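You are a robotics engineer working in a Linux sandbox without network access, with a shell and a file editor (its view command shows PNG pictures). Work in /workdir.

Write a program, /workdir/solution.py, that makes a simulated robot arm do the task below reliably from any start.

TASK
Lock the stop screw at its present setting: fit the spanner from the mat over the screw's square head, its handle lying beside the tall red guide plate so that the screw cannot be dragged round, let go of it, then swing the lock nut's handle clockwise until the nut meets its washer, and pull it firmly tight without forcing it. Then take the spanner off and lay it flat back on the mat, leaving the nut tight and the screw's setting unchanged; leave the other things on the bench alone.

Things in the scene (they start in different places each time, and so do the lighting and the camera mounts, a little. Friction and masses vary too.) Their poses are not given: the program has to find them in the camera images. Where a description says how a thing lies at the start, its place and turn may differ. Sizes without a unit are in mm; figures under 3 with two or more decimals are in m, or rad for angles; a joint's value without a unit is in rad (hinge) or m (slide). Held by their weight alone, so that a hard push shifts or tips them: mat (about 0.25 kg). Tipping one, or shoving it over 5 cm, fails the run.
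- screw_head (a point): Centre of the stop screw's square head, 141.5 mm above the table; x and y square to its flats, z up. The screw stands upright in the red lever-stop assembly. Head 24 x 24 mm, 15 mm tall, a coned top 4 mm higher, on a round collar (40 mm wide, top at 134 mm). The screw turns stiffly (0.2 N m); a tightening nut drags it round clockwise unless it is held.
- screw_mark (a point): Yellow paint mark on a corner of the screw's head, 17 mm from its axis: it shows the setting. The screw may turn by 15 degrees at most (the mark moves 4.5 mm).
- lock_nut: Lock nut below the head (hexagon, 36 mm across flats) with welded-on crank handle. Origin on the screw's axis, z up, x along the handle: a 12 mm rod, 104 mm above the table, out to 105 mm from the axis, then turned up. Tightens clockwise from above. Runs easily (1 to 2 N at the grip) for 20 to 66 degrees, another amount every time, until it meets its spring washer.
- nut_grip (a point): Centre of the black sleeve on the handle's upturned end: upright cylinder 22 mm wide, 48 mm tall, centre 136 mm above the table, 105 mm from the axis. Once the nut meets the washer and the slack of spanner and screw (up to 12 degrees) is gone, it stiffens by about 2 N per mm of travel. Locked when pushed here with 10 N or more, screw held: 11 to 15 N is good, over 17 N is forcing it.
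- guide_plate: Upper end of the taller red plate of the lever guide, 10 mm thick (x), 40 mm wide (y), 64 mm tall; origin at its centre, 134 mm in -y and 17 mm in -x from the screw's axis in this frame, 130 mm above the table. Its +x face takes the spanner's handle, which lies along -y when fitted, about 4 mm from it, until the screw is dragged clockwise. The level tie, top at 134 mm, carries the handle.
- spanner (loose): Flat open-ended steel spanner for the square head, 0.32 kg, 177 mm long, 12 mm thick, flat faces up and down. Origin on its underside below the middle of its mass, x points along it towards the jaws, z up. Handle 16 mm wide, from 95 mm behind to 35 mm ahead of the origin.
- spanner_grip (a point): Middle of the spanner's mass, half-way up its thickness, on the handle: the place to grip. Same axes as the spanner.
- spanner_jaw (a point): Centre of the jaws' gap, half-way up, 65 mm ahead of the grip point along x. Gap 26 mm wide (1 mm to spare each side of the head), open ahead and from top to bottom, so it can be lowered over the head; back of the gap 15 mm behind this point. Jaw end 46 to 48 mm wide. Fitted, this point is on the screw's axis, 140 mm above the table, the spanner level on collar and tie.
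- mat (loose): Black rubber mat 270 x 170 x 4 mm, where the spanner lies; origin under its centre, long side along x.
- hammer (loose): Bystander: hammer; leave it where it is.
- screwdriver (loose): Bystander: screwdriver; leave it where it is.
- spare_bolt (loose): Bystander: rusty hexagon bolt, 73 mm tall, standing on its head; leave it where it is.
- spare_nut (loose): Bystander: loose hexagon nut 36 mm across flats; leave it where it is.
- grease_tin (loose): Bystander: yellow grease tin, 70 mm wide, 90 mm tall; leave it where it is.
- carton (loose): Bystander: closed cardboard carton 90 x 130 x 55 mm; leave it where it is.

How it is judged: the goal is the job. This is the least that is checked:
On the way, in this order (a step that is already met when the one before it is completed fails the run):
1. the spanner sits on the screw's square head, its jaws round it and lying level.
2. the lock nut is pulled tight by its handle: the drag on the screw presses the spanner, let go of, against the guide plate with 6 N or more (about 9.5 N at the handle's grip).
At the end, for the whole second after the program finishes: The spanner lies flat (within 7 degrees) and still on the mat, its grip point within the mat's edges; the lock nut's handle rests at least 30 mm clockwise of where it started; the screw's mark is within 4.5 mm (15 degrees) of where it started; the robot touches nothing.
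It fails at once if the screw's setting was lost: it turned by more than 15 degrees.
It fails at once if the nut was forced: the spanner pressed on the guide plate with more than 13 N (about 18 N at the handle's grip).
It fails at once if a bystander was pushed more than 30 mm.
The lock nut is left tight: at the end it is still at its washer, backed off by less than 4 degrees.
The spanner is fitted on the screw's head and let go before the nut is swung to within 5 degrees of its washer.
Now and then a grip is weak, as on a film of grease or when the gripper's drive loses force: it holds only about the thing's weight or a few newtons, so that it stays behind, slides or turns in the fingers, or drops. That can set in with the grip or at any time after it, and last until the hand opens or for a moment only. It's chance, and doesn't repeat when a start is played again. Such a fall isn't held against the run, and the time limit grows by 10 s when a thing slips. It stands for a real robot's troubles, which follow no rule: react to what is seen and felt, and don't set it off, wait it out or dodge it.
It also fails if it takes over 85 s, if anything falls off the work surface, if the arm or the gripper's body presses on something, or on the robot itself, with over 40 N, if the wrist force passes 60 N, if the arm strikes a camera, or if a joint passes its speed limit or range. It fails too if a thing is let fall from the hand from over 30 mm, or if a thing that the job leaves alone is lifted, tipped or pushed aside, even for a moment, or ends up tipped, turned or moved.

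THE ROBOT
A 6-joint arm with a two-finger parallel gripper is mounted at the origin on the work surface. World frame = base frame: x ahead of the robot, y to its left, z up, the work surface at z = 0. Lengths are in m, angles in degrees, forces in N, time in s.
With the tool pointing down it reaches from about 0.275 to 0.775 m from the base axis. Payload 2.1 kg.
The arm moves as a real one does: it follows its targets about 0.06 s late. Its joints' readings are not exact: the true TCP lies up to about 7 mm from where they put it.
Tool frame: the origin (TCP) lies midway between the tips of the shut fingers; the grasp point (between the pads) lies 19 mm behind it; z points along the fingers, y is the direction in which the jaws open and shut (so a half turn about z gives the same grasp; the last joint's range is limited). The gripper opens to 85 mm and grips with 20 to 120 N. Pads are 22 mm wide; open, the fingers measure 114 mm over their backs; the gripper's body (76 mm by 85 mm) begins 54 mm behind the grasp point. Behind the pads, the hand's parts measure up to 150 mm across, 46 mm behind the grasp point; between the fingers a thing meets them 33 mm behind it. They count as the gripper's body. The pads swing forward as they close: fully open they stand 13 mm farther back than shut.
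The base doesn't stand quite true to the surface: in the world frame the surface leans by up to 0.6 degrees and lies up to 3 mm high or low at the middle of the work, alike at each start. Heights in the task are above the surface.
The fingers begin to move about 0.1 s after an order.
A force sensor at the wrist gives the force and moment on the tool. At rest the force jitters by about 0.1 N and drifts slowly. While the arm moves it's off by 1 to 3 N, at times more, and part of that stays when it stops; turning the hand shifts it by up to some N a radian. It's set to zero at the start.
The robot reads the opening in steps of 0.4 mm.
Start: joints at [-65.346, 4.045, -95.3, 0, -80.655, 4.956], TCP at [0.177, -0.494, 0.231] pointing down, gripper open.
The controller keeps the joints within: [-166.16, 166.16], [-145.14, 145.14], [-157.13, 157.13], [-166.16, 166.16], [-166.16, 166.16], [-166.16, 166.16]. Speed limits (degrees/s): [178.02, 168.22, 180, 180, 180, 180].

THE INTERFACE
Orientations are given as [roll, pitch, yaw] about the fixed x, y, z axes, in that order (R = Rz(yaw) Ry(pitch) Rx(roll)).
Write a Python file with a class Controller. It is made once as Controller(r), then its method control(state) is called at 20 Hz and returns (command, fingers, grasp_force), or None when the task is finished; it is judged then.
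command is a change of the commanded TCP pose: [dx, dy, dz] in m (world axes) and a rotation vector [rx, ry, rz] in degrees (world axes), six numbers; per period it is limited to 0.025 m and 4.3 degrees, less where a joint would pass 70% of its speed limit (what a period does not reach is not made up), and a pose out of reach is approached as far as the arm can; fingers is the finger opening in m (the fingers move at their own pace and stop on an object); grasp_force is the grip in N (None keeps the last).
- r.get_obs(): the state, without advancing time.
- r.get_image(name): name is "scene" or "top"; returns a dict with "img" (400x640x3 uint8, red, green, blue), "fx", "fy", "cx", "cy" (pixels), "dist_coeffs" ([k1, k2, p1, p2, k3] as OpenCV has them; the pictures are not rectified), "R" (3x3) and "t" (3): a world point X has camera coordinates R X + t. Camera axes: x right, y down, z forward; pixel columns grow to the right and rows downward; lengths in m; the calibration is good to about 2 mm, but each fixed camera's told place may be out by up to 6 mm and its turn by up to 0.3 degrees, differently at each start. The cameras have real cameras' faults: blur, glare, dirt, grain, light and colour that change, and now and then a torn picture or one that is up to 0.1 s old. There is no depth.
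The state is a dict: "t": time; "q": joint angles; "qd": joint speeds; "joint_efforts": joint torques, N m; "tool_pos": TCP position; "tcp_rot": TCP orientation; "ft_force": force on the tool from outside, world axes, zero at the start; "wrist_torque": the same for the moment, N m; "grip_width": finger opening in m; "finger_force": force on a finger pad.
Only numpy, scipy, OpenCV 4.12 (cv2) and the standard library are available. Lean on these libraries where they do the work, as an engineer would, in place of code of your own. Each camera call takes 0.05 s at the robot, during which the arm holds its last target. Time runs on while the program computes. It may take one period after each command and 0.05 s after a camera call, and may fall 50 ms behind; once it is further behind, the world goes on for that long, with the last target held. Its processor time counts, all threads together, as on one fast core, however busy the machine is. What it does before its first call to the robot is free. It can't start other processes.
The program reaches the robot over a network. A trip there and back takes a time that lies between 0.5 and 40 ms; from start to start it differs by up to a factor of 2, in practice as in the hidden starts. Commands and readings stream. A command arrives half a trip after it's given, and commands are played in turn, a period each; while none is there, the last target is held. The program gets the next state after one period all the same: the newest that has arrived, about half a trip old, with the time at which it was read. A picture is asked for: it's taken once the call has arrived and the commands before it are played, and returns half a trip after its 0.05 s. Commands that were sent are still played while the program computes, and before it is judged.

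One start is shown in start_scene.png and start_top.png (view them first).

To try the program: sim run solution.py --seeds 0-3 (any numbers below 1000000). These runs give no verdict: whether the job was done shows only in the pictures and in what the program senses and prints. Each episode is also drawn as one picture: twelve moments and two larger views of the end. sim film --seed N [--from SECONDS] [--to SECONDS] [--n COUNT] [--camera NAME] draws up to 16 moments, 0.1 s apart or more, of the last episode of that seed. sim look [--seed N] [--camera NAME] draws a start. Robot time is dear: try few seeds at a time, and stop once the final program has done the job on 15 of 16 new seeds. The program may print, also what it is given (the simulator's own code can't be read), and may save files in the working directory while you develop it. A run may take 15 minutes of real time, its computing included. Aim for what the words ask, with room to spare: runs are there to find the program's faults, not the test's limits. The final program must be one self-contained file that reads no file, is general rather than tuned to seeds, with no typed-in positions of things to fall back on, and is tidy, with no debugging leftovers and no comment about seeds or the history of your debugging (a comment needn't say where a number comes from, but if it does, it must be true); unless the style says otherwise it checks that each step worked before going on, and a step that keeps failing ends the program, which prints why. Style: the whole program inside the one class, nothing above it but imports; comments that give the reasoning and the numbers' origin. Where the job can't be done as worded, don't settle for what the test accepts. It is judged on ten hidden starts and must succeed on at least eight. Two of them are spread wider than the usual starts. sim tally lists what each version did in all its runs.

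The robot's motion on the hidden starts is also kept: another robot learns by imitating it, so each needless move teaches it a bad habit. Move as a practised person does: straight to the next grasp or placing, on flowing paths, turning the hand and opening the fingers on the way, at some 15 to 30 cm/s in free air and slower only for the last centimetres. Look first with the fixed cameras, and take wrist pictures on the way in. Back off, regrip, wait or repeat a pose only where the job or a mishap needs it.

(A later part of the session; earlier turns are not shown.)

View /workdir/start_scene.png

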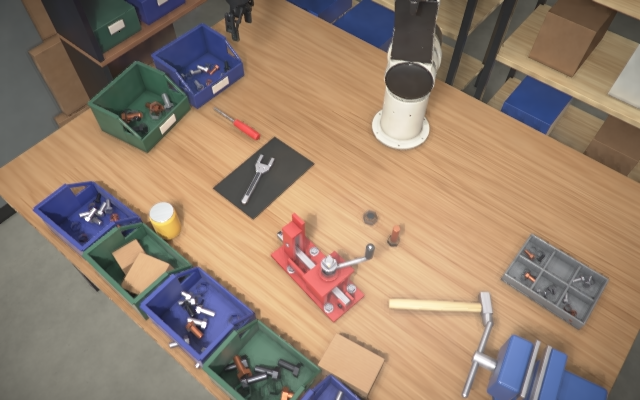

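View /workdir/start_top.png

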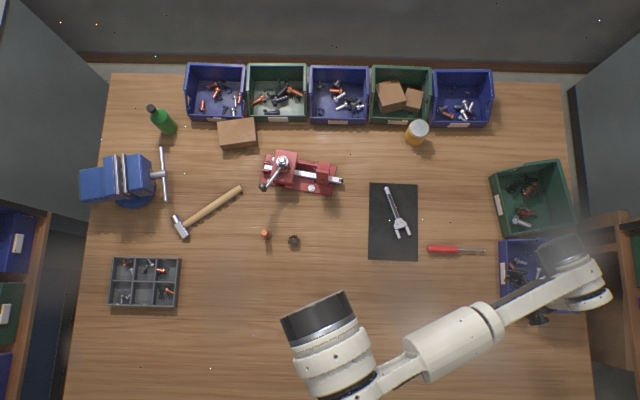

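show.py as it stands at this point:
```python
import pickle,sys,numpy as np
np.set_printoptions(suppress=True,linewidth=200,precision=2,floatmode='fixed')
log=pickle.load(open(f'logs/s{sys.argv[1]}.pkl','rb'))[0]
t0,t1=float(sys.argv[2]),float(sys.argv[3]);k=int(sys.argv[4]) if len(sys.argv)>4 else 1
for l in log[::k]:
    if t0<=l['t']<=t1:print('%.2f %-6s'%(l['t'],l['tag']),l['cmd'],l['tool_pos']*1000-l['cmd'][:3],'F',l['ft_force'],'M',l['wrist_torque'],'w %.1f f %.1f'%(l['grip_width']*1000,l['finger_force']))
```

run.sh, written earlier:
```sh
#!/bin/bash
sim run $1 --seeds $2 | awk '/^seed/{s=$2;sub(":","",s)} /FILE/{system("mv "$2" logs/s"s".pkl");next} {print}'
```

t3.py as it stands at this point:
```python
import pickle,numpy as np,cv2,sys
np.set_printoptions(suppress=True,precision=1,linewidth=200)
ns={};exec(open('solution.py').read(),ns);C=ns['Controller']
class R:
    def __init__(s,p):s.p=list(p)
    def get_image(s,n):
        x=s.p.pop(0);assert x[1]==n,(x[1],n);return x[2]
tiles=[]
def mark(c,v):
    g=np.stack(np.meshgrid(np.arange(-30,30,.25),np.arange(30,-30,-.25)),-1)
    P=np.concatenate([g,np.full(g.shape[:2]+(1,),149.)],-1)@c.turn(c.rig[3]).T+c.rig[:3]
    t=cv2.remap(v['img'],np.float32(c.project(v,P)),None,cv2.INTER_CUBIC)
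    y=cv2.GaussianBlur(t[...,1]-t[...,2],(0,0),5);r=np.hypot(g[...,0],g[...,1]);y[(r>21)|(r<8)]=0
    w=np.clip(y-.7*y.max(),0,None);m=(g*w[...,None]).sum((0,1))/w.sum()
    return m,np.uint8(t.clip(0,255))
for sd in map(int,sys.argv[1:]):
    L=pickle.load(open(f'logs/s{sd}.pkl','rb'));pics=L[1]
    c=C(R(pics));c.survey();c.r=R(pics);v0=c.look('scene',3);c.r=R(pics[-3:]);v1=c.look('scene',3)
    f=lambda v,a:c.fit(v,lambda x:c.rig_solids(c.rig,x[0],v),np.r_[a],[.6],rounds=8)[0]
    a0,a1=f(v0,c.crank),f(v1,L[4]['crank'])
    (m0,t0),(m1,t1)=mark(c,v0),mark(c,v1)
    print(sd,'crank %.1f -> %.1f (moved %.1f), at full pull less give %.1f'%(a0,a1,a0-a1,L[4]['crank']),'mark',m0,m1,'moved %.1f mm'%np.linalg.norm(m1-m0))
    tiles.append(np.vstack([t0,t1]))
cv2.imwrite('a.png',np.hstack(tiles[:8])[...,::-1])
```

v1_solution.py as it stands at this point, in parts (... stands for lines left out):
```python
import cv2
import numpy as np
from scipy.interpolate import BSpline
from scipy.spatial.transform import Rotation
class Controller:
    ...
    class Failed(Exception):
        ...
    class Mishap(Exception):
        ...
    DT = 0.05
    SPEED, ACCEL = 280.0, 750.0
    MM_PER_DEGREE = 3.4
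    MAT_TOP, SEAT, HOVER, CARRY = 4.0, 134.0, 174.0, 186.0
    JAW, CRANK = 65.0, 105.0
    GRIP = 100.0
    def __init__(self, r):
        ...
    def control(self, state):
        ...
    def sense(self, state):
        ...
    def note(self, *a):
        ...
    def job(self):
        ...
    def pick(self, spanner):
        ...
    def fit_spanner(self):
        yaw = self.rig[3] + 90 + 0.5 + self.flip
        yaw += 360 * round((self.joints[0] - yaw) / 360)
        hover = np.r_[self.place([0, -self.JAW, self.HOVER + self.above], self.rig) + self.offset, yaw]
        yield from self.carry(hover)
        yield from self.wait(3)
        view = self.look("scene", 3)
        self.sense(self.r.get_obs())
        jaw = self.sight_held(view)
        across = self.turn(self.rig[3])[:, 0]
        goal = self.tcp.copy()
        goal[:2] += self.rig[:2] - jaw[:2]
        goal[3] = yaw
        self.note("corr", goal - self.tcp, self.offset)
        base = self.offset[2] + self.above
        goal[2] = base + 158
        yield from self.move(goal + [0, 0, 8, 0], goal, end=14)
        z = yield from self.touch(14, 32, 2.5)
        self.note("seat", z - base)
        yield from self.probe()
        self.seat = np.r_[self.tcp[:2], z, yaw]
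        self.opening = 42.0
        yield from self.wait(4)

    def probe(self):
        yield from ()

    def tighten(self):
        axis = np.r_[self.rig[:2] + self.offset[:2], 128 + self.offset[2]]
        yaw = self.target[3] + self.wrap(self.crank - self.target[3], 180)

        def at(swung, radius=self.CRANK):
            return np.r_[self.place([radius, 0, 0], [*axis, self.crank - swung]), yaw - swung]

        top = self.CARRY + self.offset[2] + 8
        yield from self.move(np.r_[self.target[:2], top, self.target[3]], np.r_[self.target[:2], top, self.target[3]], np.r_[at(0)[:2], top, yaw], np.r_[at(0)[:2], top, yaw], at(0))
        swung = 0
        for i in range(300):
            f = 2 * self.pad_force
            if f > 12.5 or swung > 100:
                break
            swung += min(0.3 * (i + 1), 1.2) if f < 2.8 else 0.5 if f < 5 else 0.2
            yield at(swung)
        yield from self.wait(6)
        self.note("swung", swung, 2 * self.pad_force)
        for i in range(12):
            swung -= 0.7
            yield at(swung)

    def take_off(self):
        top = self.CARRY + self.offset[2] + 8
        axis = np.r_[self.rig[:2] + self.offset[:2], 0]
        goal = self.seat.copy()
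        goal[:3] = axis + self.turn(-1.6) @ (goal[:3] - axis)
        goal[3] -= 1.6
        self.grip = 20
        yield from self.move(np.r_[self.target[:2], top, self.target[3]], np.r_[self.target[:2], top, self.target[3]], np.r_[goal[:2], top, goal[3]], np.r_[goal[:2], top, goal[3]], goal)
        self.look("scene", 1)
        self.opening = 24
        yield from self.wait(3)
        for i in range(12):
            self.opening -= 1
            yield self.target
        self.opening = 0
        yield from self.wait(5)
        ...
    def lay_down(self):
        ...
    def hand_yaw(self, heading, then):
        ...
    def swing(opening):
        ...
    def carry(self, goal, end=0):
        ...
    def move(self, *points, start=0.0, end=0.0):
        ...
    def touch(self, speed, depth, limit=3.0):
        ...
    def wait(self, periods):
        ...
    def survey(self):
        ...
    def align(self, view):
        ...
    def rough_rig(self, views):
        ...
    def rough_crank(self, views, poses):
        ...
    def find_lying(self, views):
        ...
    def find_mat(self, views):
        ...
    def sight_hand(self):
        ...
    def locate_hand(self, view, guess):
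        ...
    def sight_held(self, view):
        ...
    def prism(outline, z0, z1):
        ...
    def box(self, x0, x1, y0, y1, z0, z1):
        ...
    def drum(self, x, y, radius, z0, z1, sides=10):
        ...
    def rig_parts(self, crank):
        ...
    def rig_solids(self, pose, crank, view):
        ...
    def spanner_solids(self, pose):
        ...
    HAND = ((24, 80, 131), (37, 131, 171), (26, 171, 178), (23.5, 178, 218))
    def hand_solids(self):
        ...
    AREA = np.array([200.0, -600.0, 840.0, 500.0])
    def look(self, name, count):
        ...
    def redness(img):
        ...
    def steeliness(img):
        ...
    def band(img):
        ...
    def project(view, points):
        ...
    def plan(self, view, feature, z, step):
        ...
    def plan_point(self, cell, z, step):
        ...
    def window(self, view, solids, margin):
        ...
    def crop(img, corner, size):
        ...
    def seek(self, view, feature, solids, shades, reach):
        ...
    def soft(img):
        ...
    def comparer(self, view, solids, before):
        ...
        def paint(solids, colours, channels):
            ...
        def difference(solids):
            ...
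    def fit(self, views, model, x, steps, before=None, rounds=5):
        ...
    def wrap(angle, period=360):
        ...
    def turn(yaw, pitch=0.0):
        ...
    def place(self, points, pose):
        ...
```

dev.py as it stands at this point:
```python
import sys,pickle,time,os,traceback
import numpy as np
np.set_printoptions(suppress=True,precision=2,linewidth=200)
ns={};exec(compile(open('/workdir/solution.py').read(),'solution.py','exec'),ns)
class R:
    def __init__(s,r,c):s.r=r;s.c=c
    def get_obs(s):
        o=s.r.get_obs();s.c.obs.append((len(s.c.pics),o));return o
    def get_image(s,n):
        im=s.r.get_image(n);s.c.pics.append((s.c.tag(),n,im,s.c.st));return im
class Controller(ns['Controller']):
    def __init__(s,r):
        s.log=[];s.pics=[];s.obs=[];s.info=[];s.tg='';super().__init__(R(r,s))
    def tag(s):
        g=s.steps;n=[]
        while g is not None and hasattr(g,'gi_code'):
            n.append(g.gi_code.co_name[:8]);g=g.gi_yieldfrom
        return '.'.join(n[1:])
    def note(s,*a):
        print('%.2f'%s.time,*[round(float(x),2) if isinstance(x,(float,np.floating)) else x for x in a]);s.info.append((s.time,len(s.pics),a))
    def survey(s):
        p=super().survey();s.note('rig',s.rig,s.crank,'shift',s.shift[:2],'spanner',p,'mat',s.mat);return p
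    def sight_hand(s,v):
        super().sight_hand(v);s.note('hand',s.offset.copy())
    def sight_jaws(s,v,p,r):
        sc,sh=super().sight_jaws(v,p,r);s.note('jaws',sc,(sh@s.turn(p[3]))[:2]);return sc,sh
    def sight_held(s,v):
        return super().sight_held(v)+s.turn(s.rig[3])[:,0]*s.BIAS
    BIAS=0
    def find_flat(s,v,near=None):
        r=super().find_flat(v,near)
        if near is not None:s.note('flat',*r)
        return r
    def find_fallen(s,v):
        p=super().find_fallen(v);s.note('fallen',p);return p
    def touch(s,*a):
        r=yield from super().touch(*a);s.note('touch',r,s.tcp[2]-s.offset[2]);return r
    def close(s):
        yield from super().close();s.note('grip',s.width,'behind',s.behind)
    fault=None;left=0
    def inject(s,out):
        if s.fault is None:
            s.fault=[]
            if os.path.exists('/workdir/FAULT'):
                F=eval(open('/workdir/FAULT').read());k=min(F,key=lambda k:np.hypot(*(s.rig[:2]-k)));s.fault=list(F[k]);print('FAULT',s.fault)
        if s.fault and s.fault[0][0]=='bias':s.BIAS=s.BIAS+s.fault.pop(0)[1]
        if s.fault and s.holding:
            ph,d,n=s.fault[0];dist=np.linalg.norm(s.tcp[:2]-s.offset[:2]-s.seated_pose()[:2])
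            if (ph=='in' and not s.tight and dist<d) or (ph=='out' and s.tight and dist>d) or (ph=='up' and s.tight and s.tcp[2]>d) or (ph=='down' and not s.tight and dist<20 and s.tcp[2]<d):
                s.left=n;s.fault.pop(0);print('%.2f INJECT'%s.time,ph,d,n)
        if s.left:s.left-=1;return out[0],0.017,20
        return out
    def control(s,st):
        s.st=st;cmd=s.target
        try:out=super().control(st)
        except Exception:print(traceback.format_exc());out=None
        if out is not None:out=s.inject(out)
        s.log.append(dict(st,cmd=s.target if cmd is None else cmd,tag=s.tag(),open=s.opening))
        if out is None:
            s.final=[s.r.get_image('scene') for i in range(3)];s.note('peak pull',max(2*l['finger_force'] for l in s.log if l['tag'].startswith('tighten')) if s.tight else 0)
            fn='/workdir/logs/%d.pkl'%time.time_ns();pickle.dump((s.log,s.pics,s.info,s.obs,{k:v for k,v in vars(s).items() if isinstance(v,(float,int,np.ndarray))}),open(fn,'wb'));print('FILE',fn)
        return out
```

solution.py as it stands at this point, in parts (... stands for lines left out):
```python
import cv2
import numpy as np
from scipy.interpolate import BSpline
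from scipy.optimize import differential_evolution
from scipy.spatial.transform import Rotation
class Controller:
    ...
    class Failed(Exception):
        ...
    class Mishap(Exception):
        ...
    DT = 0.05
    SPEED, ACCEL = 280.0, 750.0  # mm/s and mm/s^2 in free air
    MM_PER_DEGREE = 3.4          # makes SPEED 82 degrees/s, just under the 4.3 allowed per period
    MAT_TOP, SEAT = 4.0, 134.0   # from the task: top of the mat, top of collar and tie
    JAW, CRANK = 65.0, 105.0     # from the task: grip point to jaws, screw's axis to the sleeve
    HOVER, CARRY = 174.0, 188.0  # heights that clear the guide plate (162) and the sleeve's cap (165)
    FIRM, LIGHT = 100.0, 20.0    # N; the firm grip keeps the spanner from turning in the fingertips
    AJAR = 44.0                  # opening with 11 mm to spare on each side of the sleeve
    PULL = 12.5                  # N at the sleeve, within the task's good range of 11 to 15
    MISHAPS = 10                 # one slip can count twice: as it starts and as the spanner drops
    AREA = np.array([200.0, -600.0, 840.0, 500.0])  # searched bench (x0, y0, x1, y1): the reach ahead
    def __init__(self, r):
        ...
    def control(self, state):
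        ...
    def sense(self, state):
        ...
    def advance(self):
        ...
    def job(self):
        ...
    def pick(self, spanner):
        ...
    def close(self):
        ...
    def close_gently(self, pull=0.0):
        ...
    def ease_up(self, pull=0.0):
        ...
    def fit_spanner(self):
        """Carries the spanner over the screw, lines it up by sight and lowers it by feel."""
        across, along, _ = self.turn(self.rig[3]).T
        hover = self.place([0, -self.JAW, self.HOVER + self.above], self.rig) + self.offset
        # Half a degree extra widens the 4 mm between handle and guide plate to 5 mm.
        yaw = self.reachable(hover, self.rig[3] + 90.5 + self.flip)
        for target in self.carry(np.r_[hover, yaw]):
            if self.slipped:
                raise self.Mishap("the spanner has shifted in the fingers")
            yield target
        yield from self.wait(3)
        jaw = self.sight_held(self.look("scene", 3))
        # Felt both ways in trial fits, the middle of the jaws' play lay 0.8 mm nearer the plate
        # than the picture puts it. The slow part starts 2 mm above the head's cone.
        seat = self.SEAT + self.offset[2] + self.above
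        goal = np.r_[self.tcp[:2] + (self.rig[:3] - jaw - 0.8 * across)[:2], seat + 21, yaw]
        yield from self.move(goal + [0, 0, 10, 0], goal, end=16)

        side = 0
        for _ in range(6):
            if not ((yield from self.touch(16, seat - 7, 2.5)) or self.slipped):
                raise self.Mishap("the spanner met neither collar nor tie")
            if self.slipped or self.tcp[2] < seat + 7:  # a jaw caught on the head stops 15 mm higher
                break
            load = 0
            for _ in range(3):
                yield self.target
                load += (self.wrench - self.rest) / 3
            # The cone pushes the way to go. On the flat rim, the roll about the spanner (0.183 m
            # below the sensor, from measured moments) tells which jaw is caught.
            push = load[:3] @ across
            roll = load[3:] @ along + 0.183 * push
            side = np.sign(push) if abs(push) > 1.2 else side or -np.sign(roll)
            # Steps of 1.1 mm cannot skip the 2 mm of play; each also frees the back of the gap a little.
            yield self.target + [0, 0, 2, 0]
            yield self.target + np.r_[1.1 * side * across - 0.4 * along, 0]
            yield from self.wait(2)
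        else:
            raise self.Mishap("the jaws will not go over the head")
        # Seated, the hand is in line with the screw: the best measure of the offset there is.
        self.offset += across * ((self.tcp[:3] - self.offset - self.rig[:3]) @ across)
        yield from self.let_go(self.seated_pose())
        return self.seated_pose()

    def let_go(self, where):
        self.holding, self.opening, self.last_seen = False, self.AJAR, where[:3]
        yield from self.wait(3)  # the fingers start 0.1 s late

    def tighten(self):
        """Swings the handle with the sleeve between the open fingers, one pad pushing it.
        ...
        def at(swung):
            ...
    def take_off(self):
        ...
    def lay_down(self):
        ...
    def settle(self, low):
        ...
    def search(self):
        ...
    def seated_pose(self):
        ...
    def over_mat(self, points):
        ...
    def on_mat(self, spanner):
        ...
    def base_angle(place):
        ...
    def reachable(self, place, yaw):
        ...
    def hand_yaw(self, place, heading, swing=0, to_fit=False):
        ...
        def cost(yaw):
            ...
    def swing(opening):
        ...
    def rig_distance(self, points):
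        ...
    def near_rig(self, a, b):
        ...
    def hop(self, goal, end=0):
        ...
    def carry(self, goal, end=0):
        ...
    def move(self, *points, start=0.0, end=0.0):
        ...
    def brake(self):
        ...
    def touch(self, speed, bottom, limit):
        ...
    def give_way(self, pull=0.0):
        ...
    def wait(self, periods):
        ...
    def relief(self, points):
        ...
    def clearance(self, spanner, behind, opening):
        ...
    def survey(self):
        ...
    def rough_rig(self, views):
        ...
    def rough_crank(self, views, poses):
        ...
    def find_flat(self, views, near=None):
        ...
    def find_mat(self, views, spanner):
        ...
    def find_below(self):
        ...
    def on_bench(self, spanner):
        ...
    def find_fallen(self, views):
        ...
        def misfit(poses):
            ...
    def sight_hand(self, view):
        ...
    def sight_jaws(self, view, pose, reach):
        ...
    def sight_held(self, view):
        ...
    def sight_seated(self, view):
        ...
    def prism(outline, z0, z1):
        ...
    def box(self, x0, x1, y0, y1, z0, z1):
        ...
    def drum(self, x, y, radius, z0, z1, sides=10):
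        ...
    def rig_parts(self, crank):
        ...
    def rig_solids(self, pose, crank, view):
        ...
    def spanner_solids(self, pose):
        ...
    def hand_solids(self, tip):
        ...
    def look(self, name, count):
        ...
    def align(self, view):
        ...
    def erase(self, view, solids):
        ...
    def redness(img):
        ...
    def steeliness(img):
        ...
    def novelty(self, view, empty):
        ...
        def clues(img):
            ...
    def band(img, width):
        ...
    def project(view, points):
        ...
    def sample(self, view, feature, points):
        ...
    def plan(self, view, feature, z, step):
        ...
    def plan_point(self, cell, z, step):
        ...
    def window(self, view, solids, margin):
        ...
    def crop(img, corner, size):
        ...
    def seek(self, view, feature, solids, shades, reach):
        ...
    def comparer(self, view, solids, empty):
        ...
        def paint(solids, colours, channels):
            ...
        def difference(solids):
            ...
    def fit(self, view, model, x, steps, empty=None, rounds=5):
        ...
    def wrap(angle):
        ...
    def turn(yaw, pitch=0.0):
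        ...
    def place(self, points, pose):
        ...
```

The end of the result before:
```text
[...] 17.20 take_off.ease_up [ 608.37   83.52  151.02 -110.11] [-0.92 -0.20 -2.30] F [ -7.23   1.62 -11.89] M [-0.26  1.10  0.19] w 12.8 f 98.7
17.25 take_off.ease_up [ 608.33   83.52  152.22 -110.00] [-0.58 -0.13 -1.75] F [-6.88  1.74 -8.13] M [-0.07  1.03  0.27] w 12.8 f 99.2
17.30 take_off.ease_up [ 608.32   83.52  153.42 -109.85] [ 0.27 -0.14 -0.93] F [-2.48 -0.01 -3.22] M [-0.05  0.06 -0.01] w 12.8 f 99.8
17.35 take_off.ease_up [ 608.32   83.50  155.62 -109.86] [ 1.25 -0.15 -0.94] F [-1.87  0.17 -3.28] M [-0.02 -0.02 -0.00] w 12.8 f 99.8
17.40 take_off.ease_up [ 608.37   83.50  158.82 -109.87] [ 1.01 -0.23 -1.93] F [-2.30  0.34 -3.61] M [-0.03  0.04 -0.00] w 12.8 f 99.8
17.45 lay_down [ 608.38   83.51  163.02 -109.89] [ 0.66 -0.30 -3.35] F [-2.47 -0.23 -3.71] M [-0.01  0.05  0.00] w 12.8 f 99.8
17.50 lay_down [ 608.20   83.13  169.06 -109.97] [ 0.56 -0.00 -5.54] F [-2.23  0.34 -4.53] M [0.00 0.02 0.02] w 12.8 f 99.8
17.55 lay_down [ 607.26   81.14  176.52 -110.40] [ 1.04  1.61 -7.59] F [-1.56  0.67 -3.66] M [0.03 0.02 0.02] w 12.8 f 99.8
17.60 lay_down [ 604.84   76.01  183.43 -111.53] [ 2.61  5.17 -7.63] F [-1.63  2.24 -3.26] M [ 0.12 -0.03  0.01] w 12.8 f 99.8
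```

```bash
cd /workdir && cat > t5.py <<'E'
exec(open('t3.py').read().split('for sd in')[0])
for sd in map(int,sys.argv[1:]):
    L=pickle.load(open(f'logs/s{sd}.pkl','rb'));pics=L[1];k=L[4]['pullpics']
    c=C(R(pics));c.survey();row=[]
    for name,i in(('start',0),('seated',k-1),('pull',k),('end',-3)):
        c.r=R(pics[i:]);v=c.look('scene',1 if name=='seated' else 3)
        g=np.stack(np.meshgrid(np.arange(-40,40,.2),np.arange(60,-40,-.2)),-1);P=np.concatenate([g,np.full(g.shape[:2]+(1,),144.)],-1)@c.turn(c.rig[3]).T+c.rig[:3]
        t=np.uint8(cv2.remap(v['img'],np.float32(c.project(v,P)),None,cv2.INTER_CUBIC).clip(0,255))
        y=cv2.GaussianBlur(np.float32(t[...,1])-t[...,2],(0,0),5);y[np.hypot(g[...,0]-11,g[...,1]-10)>7.5]=-50
        w=np.clip(y-(y.max()+np.median(y[y>-50]))/2,0,None);m=(g*w[...,None]).sum((0,1))/w.sum();print(sd,name,m,'%.1f deg'%np.degrees(np.arctan2(m[1],m[0])))
        for a in range(0,400,50):cv2.line(t,(a,0),(a,500),(0,255,255),1) if a==200 else None
        cv2.line(t,(0,300),(400,300),(0,255,255),1);row.append(t)
    tiles.append(np.hstack(row))
cv2.imwrite('a.png',np.vstack(tiles)[...,::-1])
E
python3 t5.py 100 101; python3 show.py 101 14 16.9 1
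```

View /workdir/a.png

```text
100 start [7.2 6.2] 40.9 deg
100 seated [7.2 6.8] 43.0 deg
100 pull [8.6 4.5] 27.9 deg
100 end [8.1 5.1] 32.3 deg
101 start [6.7 7.6] 48.3 deg
101 seated [6.1 7.2] 49.9 deg
101 pull [8.2 4.9] 30.9 deg
101 end [8.4 6.2] 36.6 deg
14.04 tighten [605.42 185.52 142.24 -70.56] [-3.82 -0.49  0.09] F [-1.66 -1.80 -0.42] M [-0.24  0.17 -0.01] w 43.8 f 0.6
14.09 tighten [609.00 186.31 142.24 -72.56] [-3.92 -0.16  0.07] F [-1.33 -1.73  0.28] M [-0.22  0.17  0.01] w 43.8 f 0.6
14.14 tighten [612.60 186.97 142.24 -74.56] [-3.99  0.05  0.04] F [-1.25 -1.72  0.09] M [-0.22  0.20  0.00] w 43.8 f 0.6
14.19 tighten [616.23 187.51 142.24 -76.56] [-4.02  0.21  0.03] F [-0.79 -0.47  0.31] M [-0.23  0.17  0.03] w 43.8 f 0.6
14.24 tighten [619.87 187.92 142.24 -78.56] [-4.04  0.36  0.03] F [-1.56 -0.73  0.52] M [-0.23  0.19  0.03] w 43.8 f 0.6
14.29 tighten [623.52 188.21 142.24 -80.56] [-4.19  0.44  0.00] F [-2.08 -1.06  0.29] M [-0.24  0.36  0.02] w 43.8 f 1.0
14.34 tighten [627.18 188.36 142.24 -82.56] [-4.25  0.58 -0.02] F [-1.09 -1.09  0.76] M [-0.26  0.32  0.05] w 43.8 f 0.9
14.39 tighten [630.85 188.39 142.24 -84.56] [-4.35  0.69 -0.05] F [-2.00 -1.66  0.71] M [-0.30  0.63  0.05] w 43.8 f 1.7
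14.44 tighten [632.86 188.35 142.24 -85.66] [-2.82  0.79 -0.14] F [-1.20  0.08  1.83] M [-0.08  0.49  0.04] w 43.8 f 1.3
14.49 tighten [634.88 188.27 142.24 -86.76] [-2.34  0.88 -0.44] F [-4.00  1.73  2.69] M [0.22 1.00 0.01] w 43.8 f 2.5
14.54 tighten [636.09 188.21 142.24 -87.42] [-2.12  0.89 -0.64] F [-5.45  1.14  3.39] M [0.12 1.26 0.02] w 43.8 f 3.2
14.59 tighten [637.11 188.14 142.24 -87.98] [-2.09  0.88 -0.72] F [-6.55  0.89  3.20] M [0.05 1.45 0.03] w 43.8 f 3.7
14.64 tighten [638.00 188.08 142.24 -88.46] [-2.20  0.84 -0.65] F [-6.94 -0.09  3.12] M [-0.13  1.55  0.05] w 43.8 f 4.0
14.69 tighten [638.80 188.01 142.24 -88.90] [-2.29  0.78 -0.53] F [-7.88 -0.64  2.55] M [-0.20  1.66  0.06] w 43.8 f 4.4
14.74 tighten [639.50 187.95 142.24 -89.29] [-2.34  0.72 -0.48] F [-8.43 -0.66  2.22] M [-0.19  1.79  0.06] w 43.8 f 4.7
14.79 tighten [640.12 187.89 142.24 -89.63] [-2.38  0.71 -0.46] F [-8.93 -0.30  2.31] M [-0.19  1.92  0.07] w 43.8 f 5.0
14.84 tighten [640.65 187.84 142.24 -89.92] [-2.38  0.71 -0.48] F [-9.36 -0.23  2.49] M [-0.16  2.00  0.04] w 43.8 f 5.2
14.89 tighten [641.11 187.79 142.24 -90.17] [-2.40  0.71 -0.53] F [-9.56 -0.30  2.55] M [-0.19  2.09  0.09] w 43.8 f 5.4
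14.94 tighten [641.52 187.74 142.24 -90.39] [-2.45  0.70 -0.58] F [-9.89 -0.20  2.59] M [-0.19  2.16  0.09] w 43.8 f 5.7
14.99 tighten [641.86 187.70 142.24 -90.58] [-2.46  0.71 -0.59] F [-10.13  -0.40   2.47] M [-0.19  2.22  0.09] w 43.8 f 5.8
15.04 tighten [642.17 187.67 142.24 -90.75] [-2.50  0.71 -0.62] F [-10.46  -0.58   2.70] M [-0.21  2.28  0.10] w 43.8 f 6.0
15.09 tighten [642.43 187.64 142.24 -90.89] [-2.47  0.70 -0.61] F [-10.47  -0.61   2.89] M [-0.19  2.32  0.10] w 43.8 f 6.0
15.14 tighten [642.67 187.61 142.24 -91.03] [-2.51  0.73 -0.62] F [-10.82  -0.59   2.74] M [-0.21  2.36  0.09] w 43.8 f 6.1
15.19 tighten.wait.wait [642.88 187.58 142.24 -91.14] [-2.54  0.71 -0.63] F [-11.12  -0.54   2.75] M [-0.21  2.39  0.08] w 43.8 f 6.3
15.24 tighten.wait.wait [642.88 187.58 142.24 -91.14] [-2.34  0.68 -0.65] F [-11.16  -0.51   2.72] M [-0.18  2.39  0.07] w 43.8 f 6.3
15.29 tighten.wait.wait [642.88 187.58 142.24 -91.14] [-2.27  0.70 -0.66] F [-11.23  -0.21   3.07] M [-0.16  2.40  0.07] w 43.8 f 6.3
15.34 tighten.wait.wait [642.88 187.58 142.24 -91.14] [-2.28  0.70 -0.67] F [-11.09  -0.30   2.97] M [-0.16  2.38  0.07] w 43.8 f 6.3
15.39 tighten.move [642.88 187.58 142.24 -91.14] [-2.28  0.70 -0.68] F [-11.15  -0.31   3.06] M [-0.15  2.39  0.09] w 43.8 f 6.3
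15.76 tighten.move [642.00 187.59 142.24 -90.66] [-1.39  0.69 -0.66] F [-11.22   0.13   3.36] M [-0.09  2.39  0.05] w 43.8 f 6.2
15.81 tighten.move [640.22 187.61 142.24 -89.69] [-0.02  0.73 -0.80] F [-8.77  3.20  4.56] M [ 0.47  2.00 -0.01] w 43.8 f 5.2
15.86 tighten.move [637.56 187.64 142.24 -88.23] [ 1.65  0.91 -0.99] F [-6.44  3.18  4.78] M [ 0.54  1.55 -0.03] w 43.8 f 4.0
15.91 tighten.move [634.00 187.68 142.24 -86.29] [ 3.17  0.83 -1.11] F [-2.87  0.82  2.92] M [0.10 0.79 0.04] w 43.8 f 2.0
15.96 tighten.move [629.83 187.73 142.24 -84.00] [ 4.53  0.53 -1.16] F [ 1.18 -0.29  0.51] M [-0.02 -0.01  0.05] w 43.8 f 0.0
16.01 tighten.move [626.34 187.77 142.24 -82.10] [ 4.24  0.30 -1.07] F [ 0.99 -0.00 -0.83] M [-0.03  0.02  0.05] w 43.8 f 0.0
16.06 tighten.move [623.55 187.80 142.24 -80.57] [ 3.18  0.25 -0.64] F [ 0.12  0.41 -0.29] M [-0.02  0.04  0.04] w 43.8 f 0.0
16.11 tighten.move [621.44 187.82 142.24 -79.42] [ 2.38  0.35 -0.02] F [0.43 0.24 0.22] M [0.01 0.04 0.05] w 43.8 f 0.0
16.16 tighten.move [620.01 187.84 142.24 -78.64] [1.72 0.51 0.43] F [0.02 0.24 0.35] M [0.00 0.04 0.02] w 43.8 f 0.0
16.21 tighten.move [619.24 187.85 142.24 -78.21] [1.08 0.57 0.62] F [0.48 0.22 0.17] M [-0.04  0.01  0.03] w 43.8 f 0.0
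16.26 take_off.hop.move [619.11 187.85 142.24 -78.14] [0.41 0.52 0.57] F [0.27 0.02 0.10] M [0.00 0.02 0.02] w 43.8 f 0.0
16.31 take_off.hop.move [619.11 187.82 144.11 -78.14] [ 0.17  0.50 -1.37] F [ 0.48  0.36 -0.03] M [-0.03  0.01  0.00] w 43.8 f 0.0
16.36 take_off.hop.move [619.12 187.62 147.85 -78.16] [-0.22  0.48 -4.61] F [ 0.39  0.51 -0.60] M [-0.01  0.01  0.01] w 43.8 f 0.0
16.41 take_off.hop.move [619.14 186.90 153.43 -78.23] [-0.93  0.87 -7.69] F [-0.02  0.72 -1.04] M [-0.01  0.01  0.02] w 43.8 f 0.0
16.46 take_off.hop.move [619.22 185.07 160.67 -78.40] [-1.12  2.11 -9.80] F [-0.17  0.98 -0.27] M [0.02 0.01 0.02] w 43.8 f 0.0
16.51 take_off.hop.move [619.36 181.25 169.13 -78.75] [ -1.00   4.39 -10.73] F [-0.02  1.42 -0.25] M [0.05 0.01 0.00] w 43.8 f 0.0
16.56 take_off.hop.move [619.62 174.52 177.85 -79.36] [ -0.79   7.78 -10.36] F [ 0.31  2.30 -0.04] M [0.07 0.01 0.02] w 43.8 f 0.0
16.61 take_off.hop.move [620.01 164.47 185.62 -80.29] [-0.55 11.74 -8.50] F [-0.20  1.74  1.01] M [0.07 0.02 0.02] w 43.8 f 0.0
16.66 take_off.hop.move [620.48 152.29 191.30 -81.40] [-0.24 14.46 -5.36] F [-0.13  1.50  0.48] M [0.06 0.01 0.03] w 43.8 f 0.0
16.71 take_off.hop.move [620.98 139.39 194.91 -82.59] [ 0.41 15.16 -1.72] F [0.53 0.88 0.68] M [0.01 0.01 0.02] w 43.8 f 0.0
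16.76 take_off.hop.move [621.49 126.20 197.03 -83.80] [ 0.98 14.85  1.11] F [0.21 0.39 1.21] M [-0.02  0.02  0.01] w 43.8 f 0.0
16.81 take_off.hop.move [622.01 112.88 198.04 -85.02] [ 1.09 14.25  2.69] F [0.82 0.84 0.62] M [-0.02  0.01  0.05] w 43.8 f 0.0
16.86 take_off.hop.move [622.53  99.52 198.20 -86.24] [ 0.99 13.75  3.47] F [1.08 0.44 0.22] M [-0.00 -0.00  0.04] w 43.8 f 0.0
```

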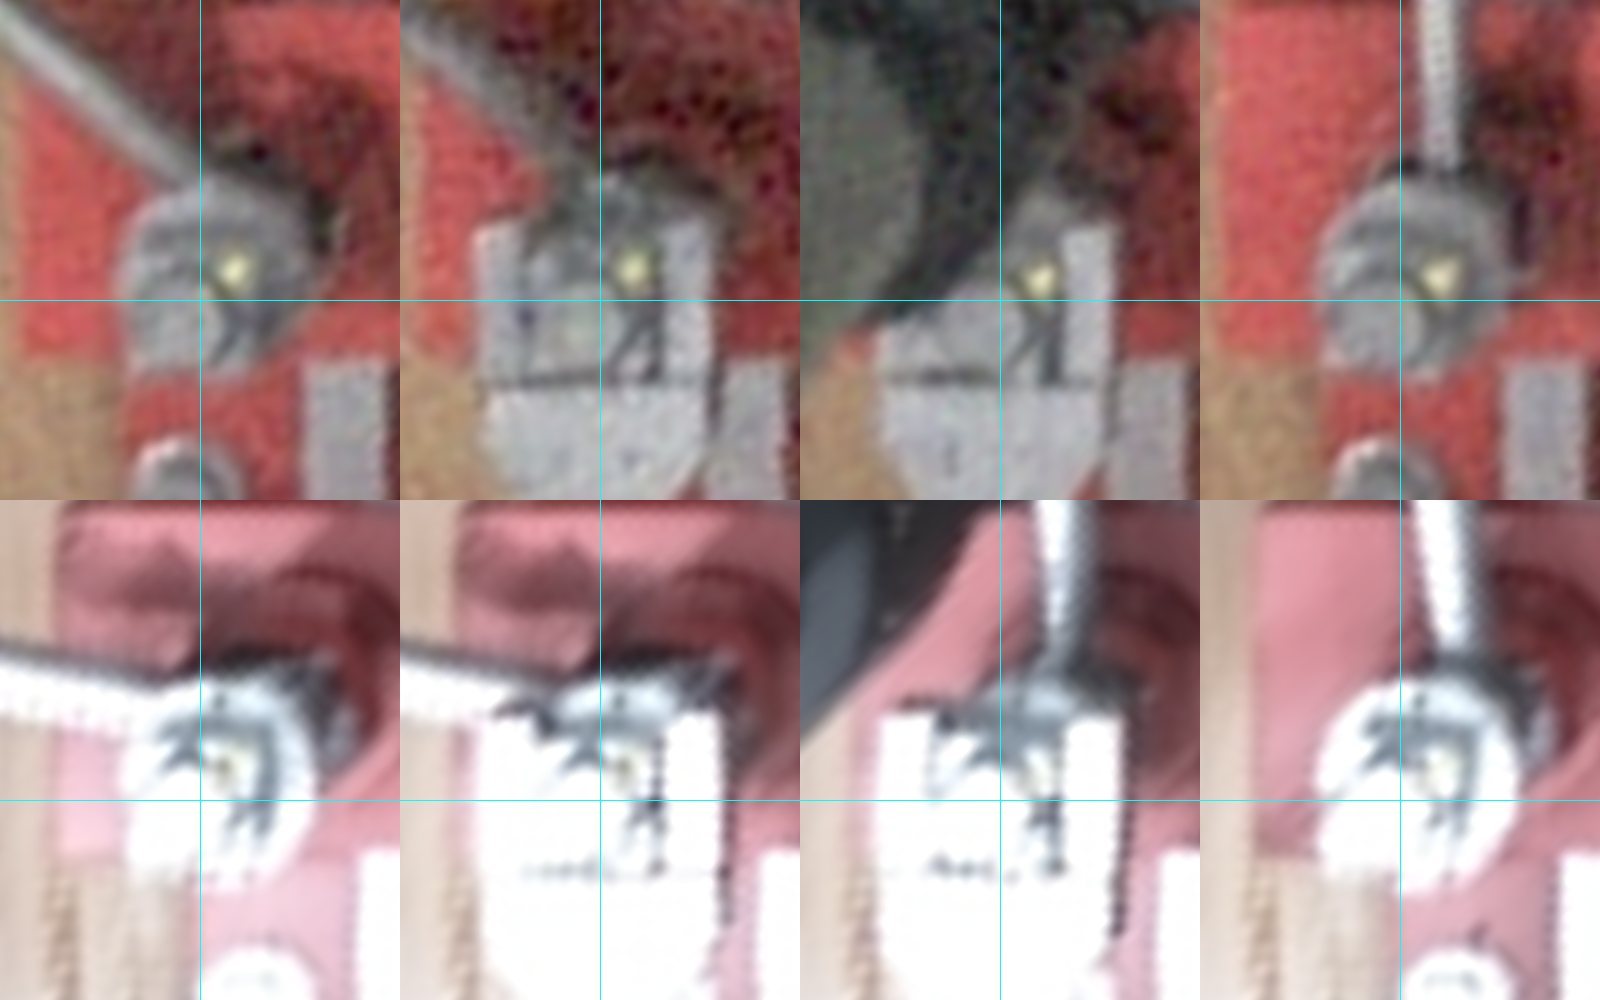

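```bash
cd /workdir && python3 show.py 12 7.4 9.0 1; python3 show.py 4 27.6 28.5 1; python3 - <<'E'
import pickle,numpy as np
np.set_printoptions(suppress=True,precision=2,linewidth=200)
for s in (10,11,12,13,14,15,4,1,100,101):
    log=pickle.load(open(f'logs/s{s}.pkl','rb'))[0]
    for i,l in enumerate(log):
        if l['tag']=='fit_span.move' and log[i-1]['tag'].startswith('fit_span.wait'):
            j=next(k for k in range(i,len(log)) if 'touch' in log[k]['tag'])
            W=lambda l:np.r_[l['ft_force'],l['wrist_torque']]
            D=np.array([W(x) for x in log[j:j+7]])
            print(s,'hover-desc',W(l)-D[3:].mean(0),' next',(W(log[i+1])-D[3:].mean(0))[:3],'z first',D[:,2]-D[3:,2].mean())
E
```

```text
7.57 fit_span.move [563.43  45.29 174.55 -49.09] [-0.24 -0.52  2.22] F [-0.14 -0.58 -2.68] M [ 0.00  0.02 -0.01] w 12.8 f 97.9
7.62 fit_span.move [563.94  45.12 170.83 -49.09] [ 0.16 -0.28  5.23] F [-0.14 -0.38 -1.48] M [ 0.00 -0.03 -0.01] w 12.8 f 97.9
7.67 fit_span.move [564.45  44.95 165.32 -49.09] [ 0.67 -0.09  7.93] F [ 0.08 -0.67 -1.60] M [ 0.02 -0.03 -0.01] w 12.8 f 97.9
7.72 fit_span.move [564.64  44.89 161.23 -49.09] [ 0.90 -0.15  6.83] F [ 0.68 -0.48 -2.88] M [ 0.01 -0.08 -0.01] w 12.8 f 97.9
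7.77 fit_span.move [564.70  44.87 158.56 -49.09] [ 0.24 -0.36  3.72] F [ 0.55 -0.63 -3.87] M [-0.00 -0.01 -0.00] w 12.8 f 97.9
7.82 fit_span.touch.touch [564.70  44.87 157.39 -49.09] [-0.52 -0.51  0.60] F [ 0.03 -0.28 -4.56] M [-0.01 -0.01 -0.00] w 12.8 f 97.9
7.87 fit_span.touch.touch [564.70  44.87 156.59 -49.09] [-0.80 -0.57 -0.64] F [ 0.14 -0.45 -4.12] M [ 0.00  0.00 -0.02] w 12.8 f 97.9
7.92 fit_span.touch.touch [564.70  44.87 155.79 -49.09] [-0.47 -0.50 -0.23] F [-0.05 -0.61 -3.20] M [ 0.01  0.01 -0.02] w 12.8 f 97.9
7.97 fit_span.touch.touch [564.70  44.87 154.99 -49.09] [-0.01 -0.44  0.51] F [ 0.25 -0.46 -2.97] M [-0.00 -0.02  0.00] w 12.8 f 97.9
8.02 fit_span.touch.touch [564.70  44.87 154.19 -49.09] [ 0.24 -0.39  1.05] F [ 0.27 -0.68 -3.17] M [ 0.00 -0.03 -0.02] w 12.8 f 97.9
8.07 fit_span.touch.touch [564.70  44.87 153.39 -49.09] [ 0.29 -0.40  1.39] F [ 0.03 -0.53 -3.15] M [-0.01 -0.02 -0.01] w 12.8 f 97.9
8.12 fit_span.touch.touch [564.70  44.87 152.59 -49.09] [ 0.28 -0.40  1.55] F [-0.00 -0.53 -3.04] M [ 0.02 -0.03 -0.01] w 12.8 f 97.9
8.17 fit_span.touch.touch [564.70  44.87 151.79 -49.09] [ 0.25 -0.40  1.56] F [ 0.17 -0.41 -3.21] M [ 0.01 -0.04 -0.03] w 12.8 f 97.9
8.22 fit_span.touch.touch [564.70  44.87 150.99 -49.09] [ 0.21 -0.41  1.47] F [ 0.25 -0.22 -3.26] M [ 0.00 -0.02 -0.01] w 12.8 f 97.9
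8.27 fit_span.touch.touch [564.70  44.87 150.19 -49.09] [ 0.17 -0.42  1.36] F [ 0.39 -0.68 -3.24] M [ 0.00 -0.02 -0.00] w 12.8 f 97.9
8.32 fit_span [564.70  44.87 149.39 -49.09] [ 0.16 -0.38  1.28] F [ 0.44 -1.00 -1.60] M [ 0.05 -0.02 -0.02] w 12.8 f 98.1
8.37 fit_span [564.70  44.87 149.39 -49.09] [ 0.22 -0.36  0.61] F [ 0.70 -0.32 -0.58] M [ 0.23 -0.06 -0.06] w 12.8 f 98.2
8.42 fit_span [564.70  44.87 149.39 -49.09] [ 0.28 -0.25  0.30] F [ 1.33  0.57 -2.77] M [ 0.25 -0.24 -0.13] w 12.8 f 98.0
8.47 fit_span [564.70  44.87 149.39 -49.09] [ 0.28 -0.24  0.25] F [ 1.43  0.41 -2.80] M [ 0.22 -0.25 -0.13] w 12.8 f 98.0
8.52 fit_span [564.70  44.87 151.39 -49.09] [ 0.27 -0.22 -1.75] F [ 1.93  0.18 -2.93] M [ 0.16 -0.32 -0.16] w 12.8 f 98.0
8.57 fit_span.wait [565.80  45.28 151.39 -49.09] [-1.09 -0.63 -1.40] F [ 1.90  0.17 -4.59] M [ 0.10 -0.42 -0.19] w 12.8 f 97.9
8.62 fit_span.wait [565.80  45.28 151.39 -49.09] [-0.71 -0.43 -0.49] F [-0.08 -0.45 -3.19] M [ 0.01 -0.01  0.00] w 12.8 f 98.0
8.67 fit_span.touch.touch [565.80  45.28 151.39 -49.09] [-0.16 -0.22 -0.02] F [ 0.30 -0.54 -3.05] M [ 0.01 -0.06 -0.03] w 12.8 f 98.0
8.72 fit_span.touch.touch [565.80  45.28 150.59 -49.09] [-0.08 -0.14  0.77] F [-0.08 -0.45 -3.33] M [ 0.01  0.00 -0.01] w 12.8 f 98.0
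8.77 fit_span.touch.touch [565.80  45.28 149.79 -49.09] [-0.07 -0.13  1.39] F [-0.13 -0.48 -3.23] M [-0.00  0.01 -0.02] w 12.8 f 98.0
8.82 fit_span.touch.touch [565.80  45.28 148.99 -49.09] [ 0.20 -0.08  1.68] F [ 0.23 -0.30 -2.88] M [ 0.00 -0.04 -0.04] w 12.8 f 98.0
8.87 fit_span.touch.touch [565.80  45.28 148.19 -49.09] [ 0.27 -0.07  1.62] F [ 0.11 -0.51 -3.22] M [ 0.01 -0.03 -0.00] w 12.8 f 98.0
8.92 fit_span.touch.touch [565.80  45.28 147.39 -49.09] [ 0.14 -0.08  1.42] F [-0.14 -0.71 -3.16] M [ 0.01 -0.01 -0.02] w 12.8 f 98.0
8.97 fit_span.touch.touch [565.80  45.28 146.59 -49.09] [ 0.06 -0.09  1.25] F [-0.03 -0.55 -3.23] M [ 0.01 -0.02  0.00] w 12.8 f 98.0
27.62 fit_span.touch.touch [473.96  69.41 152.36  88.33] [ 0.30 -0.18  1.73] F [ 7.80  3.20 -2.77] M [ 0.09 -0.24  0.10] w 12.8 f 97.9
27.68 fit_span.touch.touch [473.96  69.41 151.56  88.33] [ 0.29 -0.13  1.71] F [ 7.68  3.33 -2.78] M [ 0.08 -0.25  0.09] w 12.8 f 97.9
27.73 fit_span.touch.touch [473.96  69.41 150.76  88.33] [ 0.23 -0.13  1.58] F [ 7.78  3.18 -2.73] M [ 0.04 -0.24  0.10] w 12.8 f 97.9
27.77 fit_span.touch.touch [473.96  69.41 149.96  88.33] [ 0.16 -0.13  1.41] F [ 7.77  3.24 -2.93] M [ 0.07 -0.23  0.11] w 12.8 f 97.9
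27.82 fit_span [473.96  69.41 149.16  88.33] [ 0.11 -0.13  1.31] F [ 7.39  2.97 -1.06] M [ 0.12 -0.15  0.13] w 12.8 f 98.1
27.88 fit_span [473.96  69.41 149.16  88.33] [ 0.09 -0.14  0.59] F [7.58 2.37 0.65] M [ 0.10 -0.18  0.10] w 12.8 f 98.4
27.93 fit_span [473.96  69.41 149.16  88.33] [ 0.09 -0.15  0.37] F [7.67 2.35 1.13] M [ 0.11 -0.14  0.12] w 12.8 f 98.4
27.98 fit_span [473.96  69.41 149.16  88.33] [ 0.10 -0.14  0.38] F [7.59 2.31 1.03] M [ 0.11 -0.16  0.13] w 12.8 f 98.4
28.02 fit_span [473.96  69.41 151.16  88.33] [ 0.09 -0.15 -1.63] F [7.94 2.37 0.89] M [ 0.12 -0.20  0.12] w 12.8 f 98.4
28.07 fit_span.wait [472.84  69.05 151.16  88.33] [ 0.91  0.15 -1.22] F [ 8.97  3.87 -0.88] M [ 0.29 -0.43  0.02] w 12.8 f 98.2
28.12 fit_span.wait [472.84  69.05 151.16  88.33] [ 0.50  0.05 -0.53] F [ 7.98  3.59 -2.68] M [ 0.08 -0.25  0.09] w 12.8 f 98.0
28.18 fit_span.touch.touch [472.84  69.05 151.16  88.33] [ 0.16 -0.03 -0.07] F [ 7.41  3.44 -2.80] M [ 0.07 -0.23  0.09] w 12.8 f 97.9
28.23 fit_span.touch.touch [472.84  69.05 150.36  88.33] [ 0.09 -0.05  0.85] F [ 7.78  3.42 -2.64] M [ 0.08 -0.25  0.10] w 12.8 f 97.9
28.27 fit_span.touch.touch [472.84  69.05 149.56  88.33] [-0.05 -0.08  1.40] F [ 7.74  3.23 -2.78] M [ 0.08 -0.22  0.09] w 12.8 f 97.9
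28.32 fit_span.touch.touch [472.84  69.05 148.76  88.33] [ 0.03 -0.06  1.58] F [ 7.87  3.12 -2.73] M [ 0.07 -0.24  0.10] w 12.8 f 97.9
28.38 fit_span.touch.touch [472.84  69.05 147.96  88.33] [ 0.04 -0.05  1.54] F [ 7.88  3.21 -2.91] M [ 0.06 -0.24  0.08] w 12.8 f 97.9
28.43 fit_span.touch.touch [472.84  69.05 147.16  88.33] [-0.00 -0.07  1.41] F [ 8.05  3.50 -2.64] M [ 0.05 -0.23  0.09] w 12.8 f 97.9
28.48 fit_span.touch.touch [472.84  69.05 146.36  88.33] [-0.02 -0.08  1.28] F [ 7.84  3.43 -2.88] M [ 0.06 -0.25  0.09] w 12.8 f 97.9
10 hover-desc [-0.02 -0.09 -0.24 -0.02  0.01  0.01]  next [-0.1   0.2   0.21] z first [-1.23 -0.48 -0.28  0.09  0.06  0.02 -0.17]
11 hover-desc [ 0.07  0.03 -0.17 -0.    0.02 -0.02]  next [-0.24  0.23  0.36] z first [-1.21 -0.55 -0.03  0.13  0.13 -0.   -0.25]
12 hover-desc [-0.07 -0.02  0.07  0.   -0.   -0.01]  next [-0.27 -0.03  0.41] z first [-1.48 -1.04 -0.12  0.11 -0.09 -0.06  0.04]
13 hover-desc [-0.15  0.02 -0.25 -0.    0.01  0.  ]  next [-0.51  0.32  0.27] z first [-1.22 -0.37 -0.2  -0.11  0.06  0.01  0.05]
13 hover-desc [ 0.01 -0.24 -0.13  0.01  0.    0.01]  next [-0.51 -0.31 -0.18] z first [-1.42 -1.08 -0.38 -0.    0.02 -0.01 -0.02]
14 hover-desc [-0.18  0.01  0.   -0.    0.    0.03]  next [-0.51 -0.03  0.58] z first [-1.31 -0.39  0.23  0.13 -0.09 -0.06  0.02]
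15 hover-desc [ 0.06 -0.07 -0.12 -0.01  0.01 -0.  ]  next [-0.26  0.04  0.75] z first [-0.89 -1.2   0.23  0.05 -0.08 -0.03  0.06]
4 hover-desc [ 0.32 -0.12 -3.03 -0.02 -0.01 -0.  ]  next [-0.11  0.45 -2.44] z first [-4.23 -3.03  0.38  0.12  0.07  0.08 -0.28]
4 hover-desc [ 0.08 -0.04 -0.3  -0.01 -0.   -0.01]  next [-0.37  0.47  0.47] z first [-1.24 -0.07 -0.2   0.01 -0.04 -0.03  0.06]
1 hover-desc [-0.   -0.01 -0.14 -0.02  0.02  0.  ]  next [-0.35  0.17  0.69] z first [-1.19 -1.12  0.03 -0.   -0.06 -0.13  0.19]
100 hover-desc [-0.16  0.11  0.06  0.02 -0.01  0.01]  next [-0.24  0.34  0.56] z first [-1.03  0.08  0.    0.19  0.05 -0.14 -0.1 ]
101 hover-desc [-0.12  0.14 -0.21  0.   -0.    0.01]  next [-0.37  0.07  0.63] z first [-1.22 -1.    0.06 -0.04  0.01  0.01  0.02]
```

```bash
cd /workdir && python3 - <<'E'
s=open('solution.py').read()
a=s.index('        across, along, _ = self.turn(self.rig[3]).T\n        hover =')
b=s.index('    def let_go(self, where):')
new='''        across = self.turn(self.rig[3])[:, 0]
        hover = self.place([0, -self.JAW, self.HOVER + self.above], self.rig) + self.offset
        # Half a degree extra widens the 4 mm between handle and guide plate to 5 mm.
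        yaw = self.reachable(hover, self.rig[3] + 90.5 + self.flip)
        for target in self.carry(np.r_[hover, yaw]):
            if self.slipped:
                raise self.Mishap("the spanner has shifted in the fingers")
            yield target
        yield from self.wait(3)
        jaw = self.sight_held(self.look("scene", 3))
        self.rest = self.wrench
        # Felt both ways in trial fits, the middle of the jaws' play lay 0.8 mm nearer the plate
        # than the picture puts it. The slow part starts 2 mm above the head's cone.
        seat = self.SEAT + self.offset[2] + self.above
        goal = np.r_[self.tcp[:2] + (self.rig[:3] - jaw - 0.8 * across)[:2], seat + 21, yaw]
        yield from self.move(goal + [0, 0, 10, 0], goal, end=16)
        yield from self.lower_jaws(seat)
        # Seated, the hand is in line with the screw: the best measure of the offset there is.
        self.offset += across * ((self.tcp[:3] - self.offset - self.rig[:3]) @ across)
        yield from self.let_go(self.seated_pose())
        return self.seated_pose()

    def lower_jaws(self, seat):
        """Feels the way down over the head, giving way sideways so that the jaws do not rub."""
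        across, along, _ = self.turn(self.rig[3]).T
        side = 0
        for _ in range(8):
            # A jaw caught on the head stops the hand 15 mm high. Contact at 3 to 10 mm is the tail
            # of a spanner that has tipped in the fingers; pressed harder, it comes level.
            height = self.tcp[2] - seat
            while height > -7 and self.wrench[2] - self.rest[2] < (8 if 3 < height < 10 else 2.5):
                rubs = np.linalg.norm(self.wrench[:2] - self.rest[:2]) > 1  # the sensor is off by 0.5 N
                yield self.target + rubs * self.give_way() - [0, 0, 16 * self.DT, 0]
                height = self.tcp[2] - seat
            if self.slipped or -7 < height < 5.5:
                return
            if height <= -7:
                raise self.Mishap("the spanner met neither collar nor tie")
            load = 0
            for _ in range(3):
                yield self.target
                load += (self.wrench - self.rest) / 3
            if self.wrench[2] - self.rest[2] < 1.5:
                continue  # the jaw has slid off the edge by itself
            # The cone pushes the way to go. On the flat rim, the roll about the spanner (0.183 m
            # below the sensor, from measured moments) tells which jaw is caught.
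            push = load[:3] @ across
            roll = load[3:] @ along + 0.183 * push
            side = np.sign(push) if abs(push) > 1.2 else side or -np.sign(roll)
            # Steps of 1.1 mm cannot skip the 2 mm of play; each also frees the back of the gap a little.
            yield self.target + [0, 0, 2, 0]
            yield self.target + np.r_[1.1 * side * across - 0.4 * along, 0]
            yield from self.wait(2)
        raise self.Mishap("the jaws will not go over the head")

'''
open('solution.py','w').write(s[:a]+new+s[b:])
d=open('dev.py').read()
d=d.replace("    fault=None;left=0\n","""    def lower_jaws(s,seat):
        t=s.time;yield from super().lower_jaws(seat);s.note('seated',s.tcp[2]-seat,'took',s.time-t,'slipped',s.slipped)
    fault=None;left=0
""")
open('dev.py','w').write(d)
E
echo "{(634,91):[],(530,102):[('bias',2.2)],(571,76):[('bias',-2.2)]}" > FAULT; for s in 101 12 10; do ./run.sh dev.py $s; done; rm FAULT
```

```text
seed 101: ran (24.3 s, 1.02 s of it while the program computed)
  peaks (forces smoothed over 0.04 s; joint_speed as a share of its limit): {'wrist_N': 21.87, 'joint_speed': 0.43}
  printed:
    0.00 rig [633.78  90.6    0.    -2.17] 167.44 shift [-4.92 -2.74] spanner [ 421.53 -313.13    4.   -148.73] mat [ 421.53 -331.13    4.      0.  ]
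    FAULT []
    3.66 hand [-8.73 -5.12  0.  ]
    4.71 touch True -0.41
    5.11 grip 12.8 behind 0
    8.26 hand [-6.65 -6.98  0.22]
    8.26 jaws 0.57 [0.34 2.67]
    10.06 seated 0.81 took 1.5 slipped False
    11.91 jaws 0.53 [ 0.42 -0.8 ]
    17.71 grip 13.19 behind 0
    21.61 touch True 5.5
    22.61 flat 0.95 [ 426.19 -333.89    4.     -0.18]
    Done: the nut is tight and the spanner is back on the mat.
    22.61 peak pull 12.93
seed 101 drawn, picture: /workdir/pics/film_46_101.png
1 run
seed 12: ran (22.97 s, 0.93 s of it while the program computed)
  peaks (forces smoothed over 0.04 s; joint_speed as a share of its limit): {'wrist_N': 22.08, 'joint_speed': 0.35}
  printed:
    0.00 rig [530.37 102.06   0.    40.41] 152.93 shift [-6.7  0.4] spanner [ 492.69 -287.76    4.    172.83] mat [ 462.69 -269.76    4.      0.  ]
    FAULT [('bias', 2.2)]
    3.49 hand [-9.37 -7.15  0.  ]
    4.54 touch True -0.12
    4.94 grip 12.8 behind 0
    7.44 hand [-5.82 -5.73  0.51]
    7.44 jaws 0.75 [ 0.45 -2.73]
    10.59 seated -0.1 took 2.85 slipped False
    12.04 jaws 0.82 [-1.94  0.02]
    16.80 grip 12.8 behind 0
    20.30 touch True 6.24
    21.30 flat 0.89 [ 467.89 -270.76    4.   -180.1 ]
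    Done: the nut is tight and the spanner is back on the mat.
    21.30 peak pull 12.73
seed 12 drawn, picture: /workdir/pics/film_47_12.png
1 run
seed 10: ran (24.06 s, 1.03 s of it while the program computed)
  peaks (forces smoothed over 0.04 s; joint_speed as a share of its limit): {'wrist_N': 21.36, 'joint_speed': 0.45}
  printed:
    0.00 rig [570.78  75.86   0.   -28.52] 104.57 shift [-7.18 -8.08] spanner [ 504.46 -286.55    4.    169.29] mat [ 522.46 -310.55    4.      3.  ]
    FAULT [('bias', -2.2)]
    3.58 hand [ -7.5  -10.45   0.  ]
    4.62 touch True -0.02
    5.03 grip 12.8 behind 0
    7.88 hand [ -5.38 -10.24   0.61]
    7.88 jaws 0.74 [2.07 0.55]
    10.53 seated -0.32 took 2.35 slipped False
    12.08 jaws 0.74 [-0.19 -0.06]
    17.03 grip 12.8 behind 0
    22.38 flat 0.71 [ 523.59 -307.24    4.      1.63]
    Done: the nut is tight and the spanner is back on the mat.
    22.38 peak pull 12.71
seed 10 drawn, picture: /workdir/pics/film_48_10.png
1 run
```

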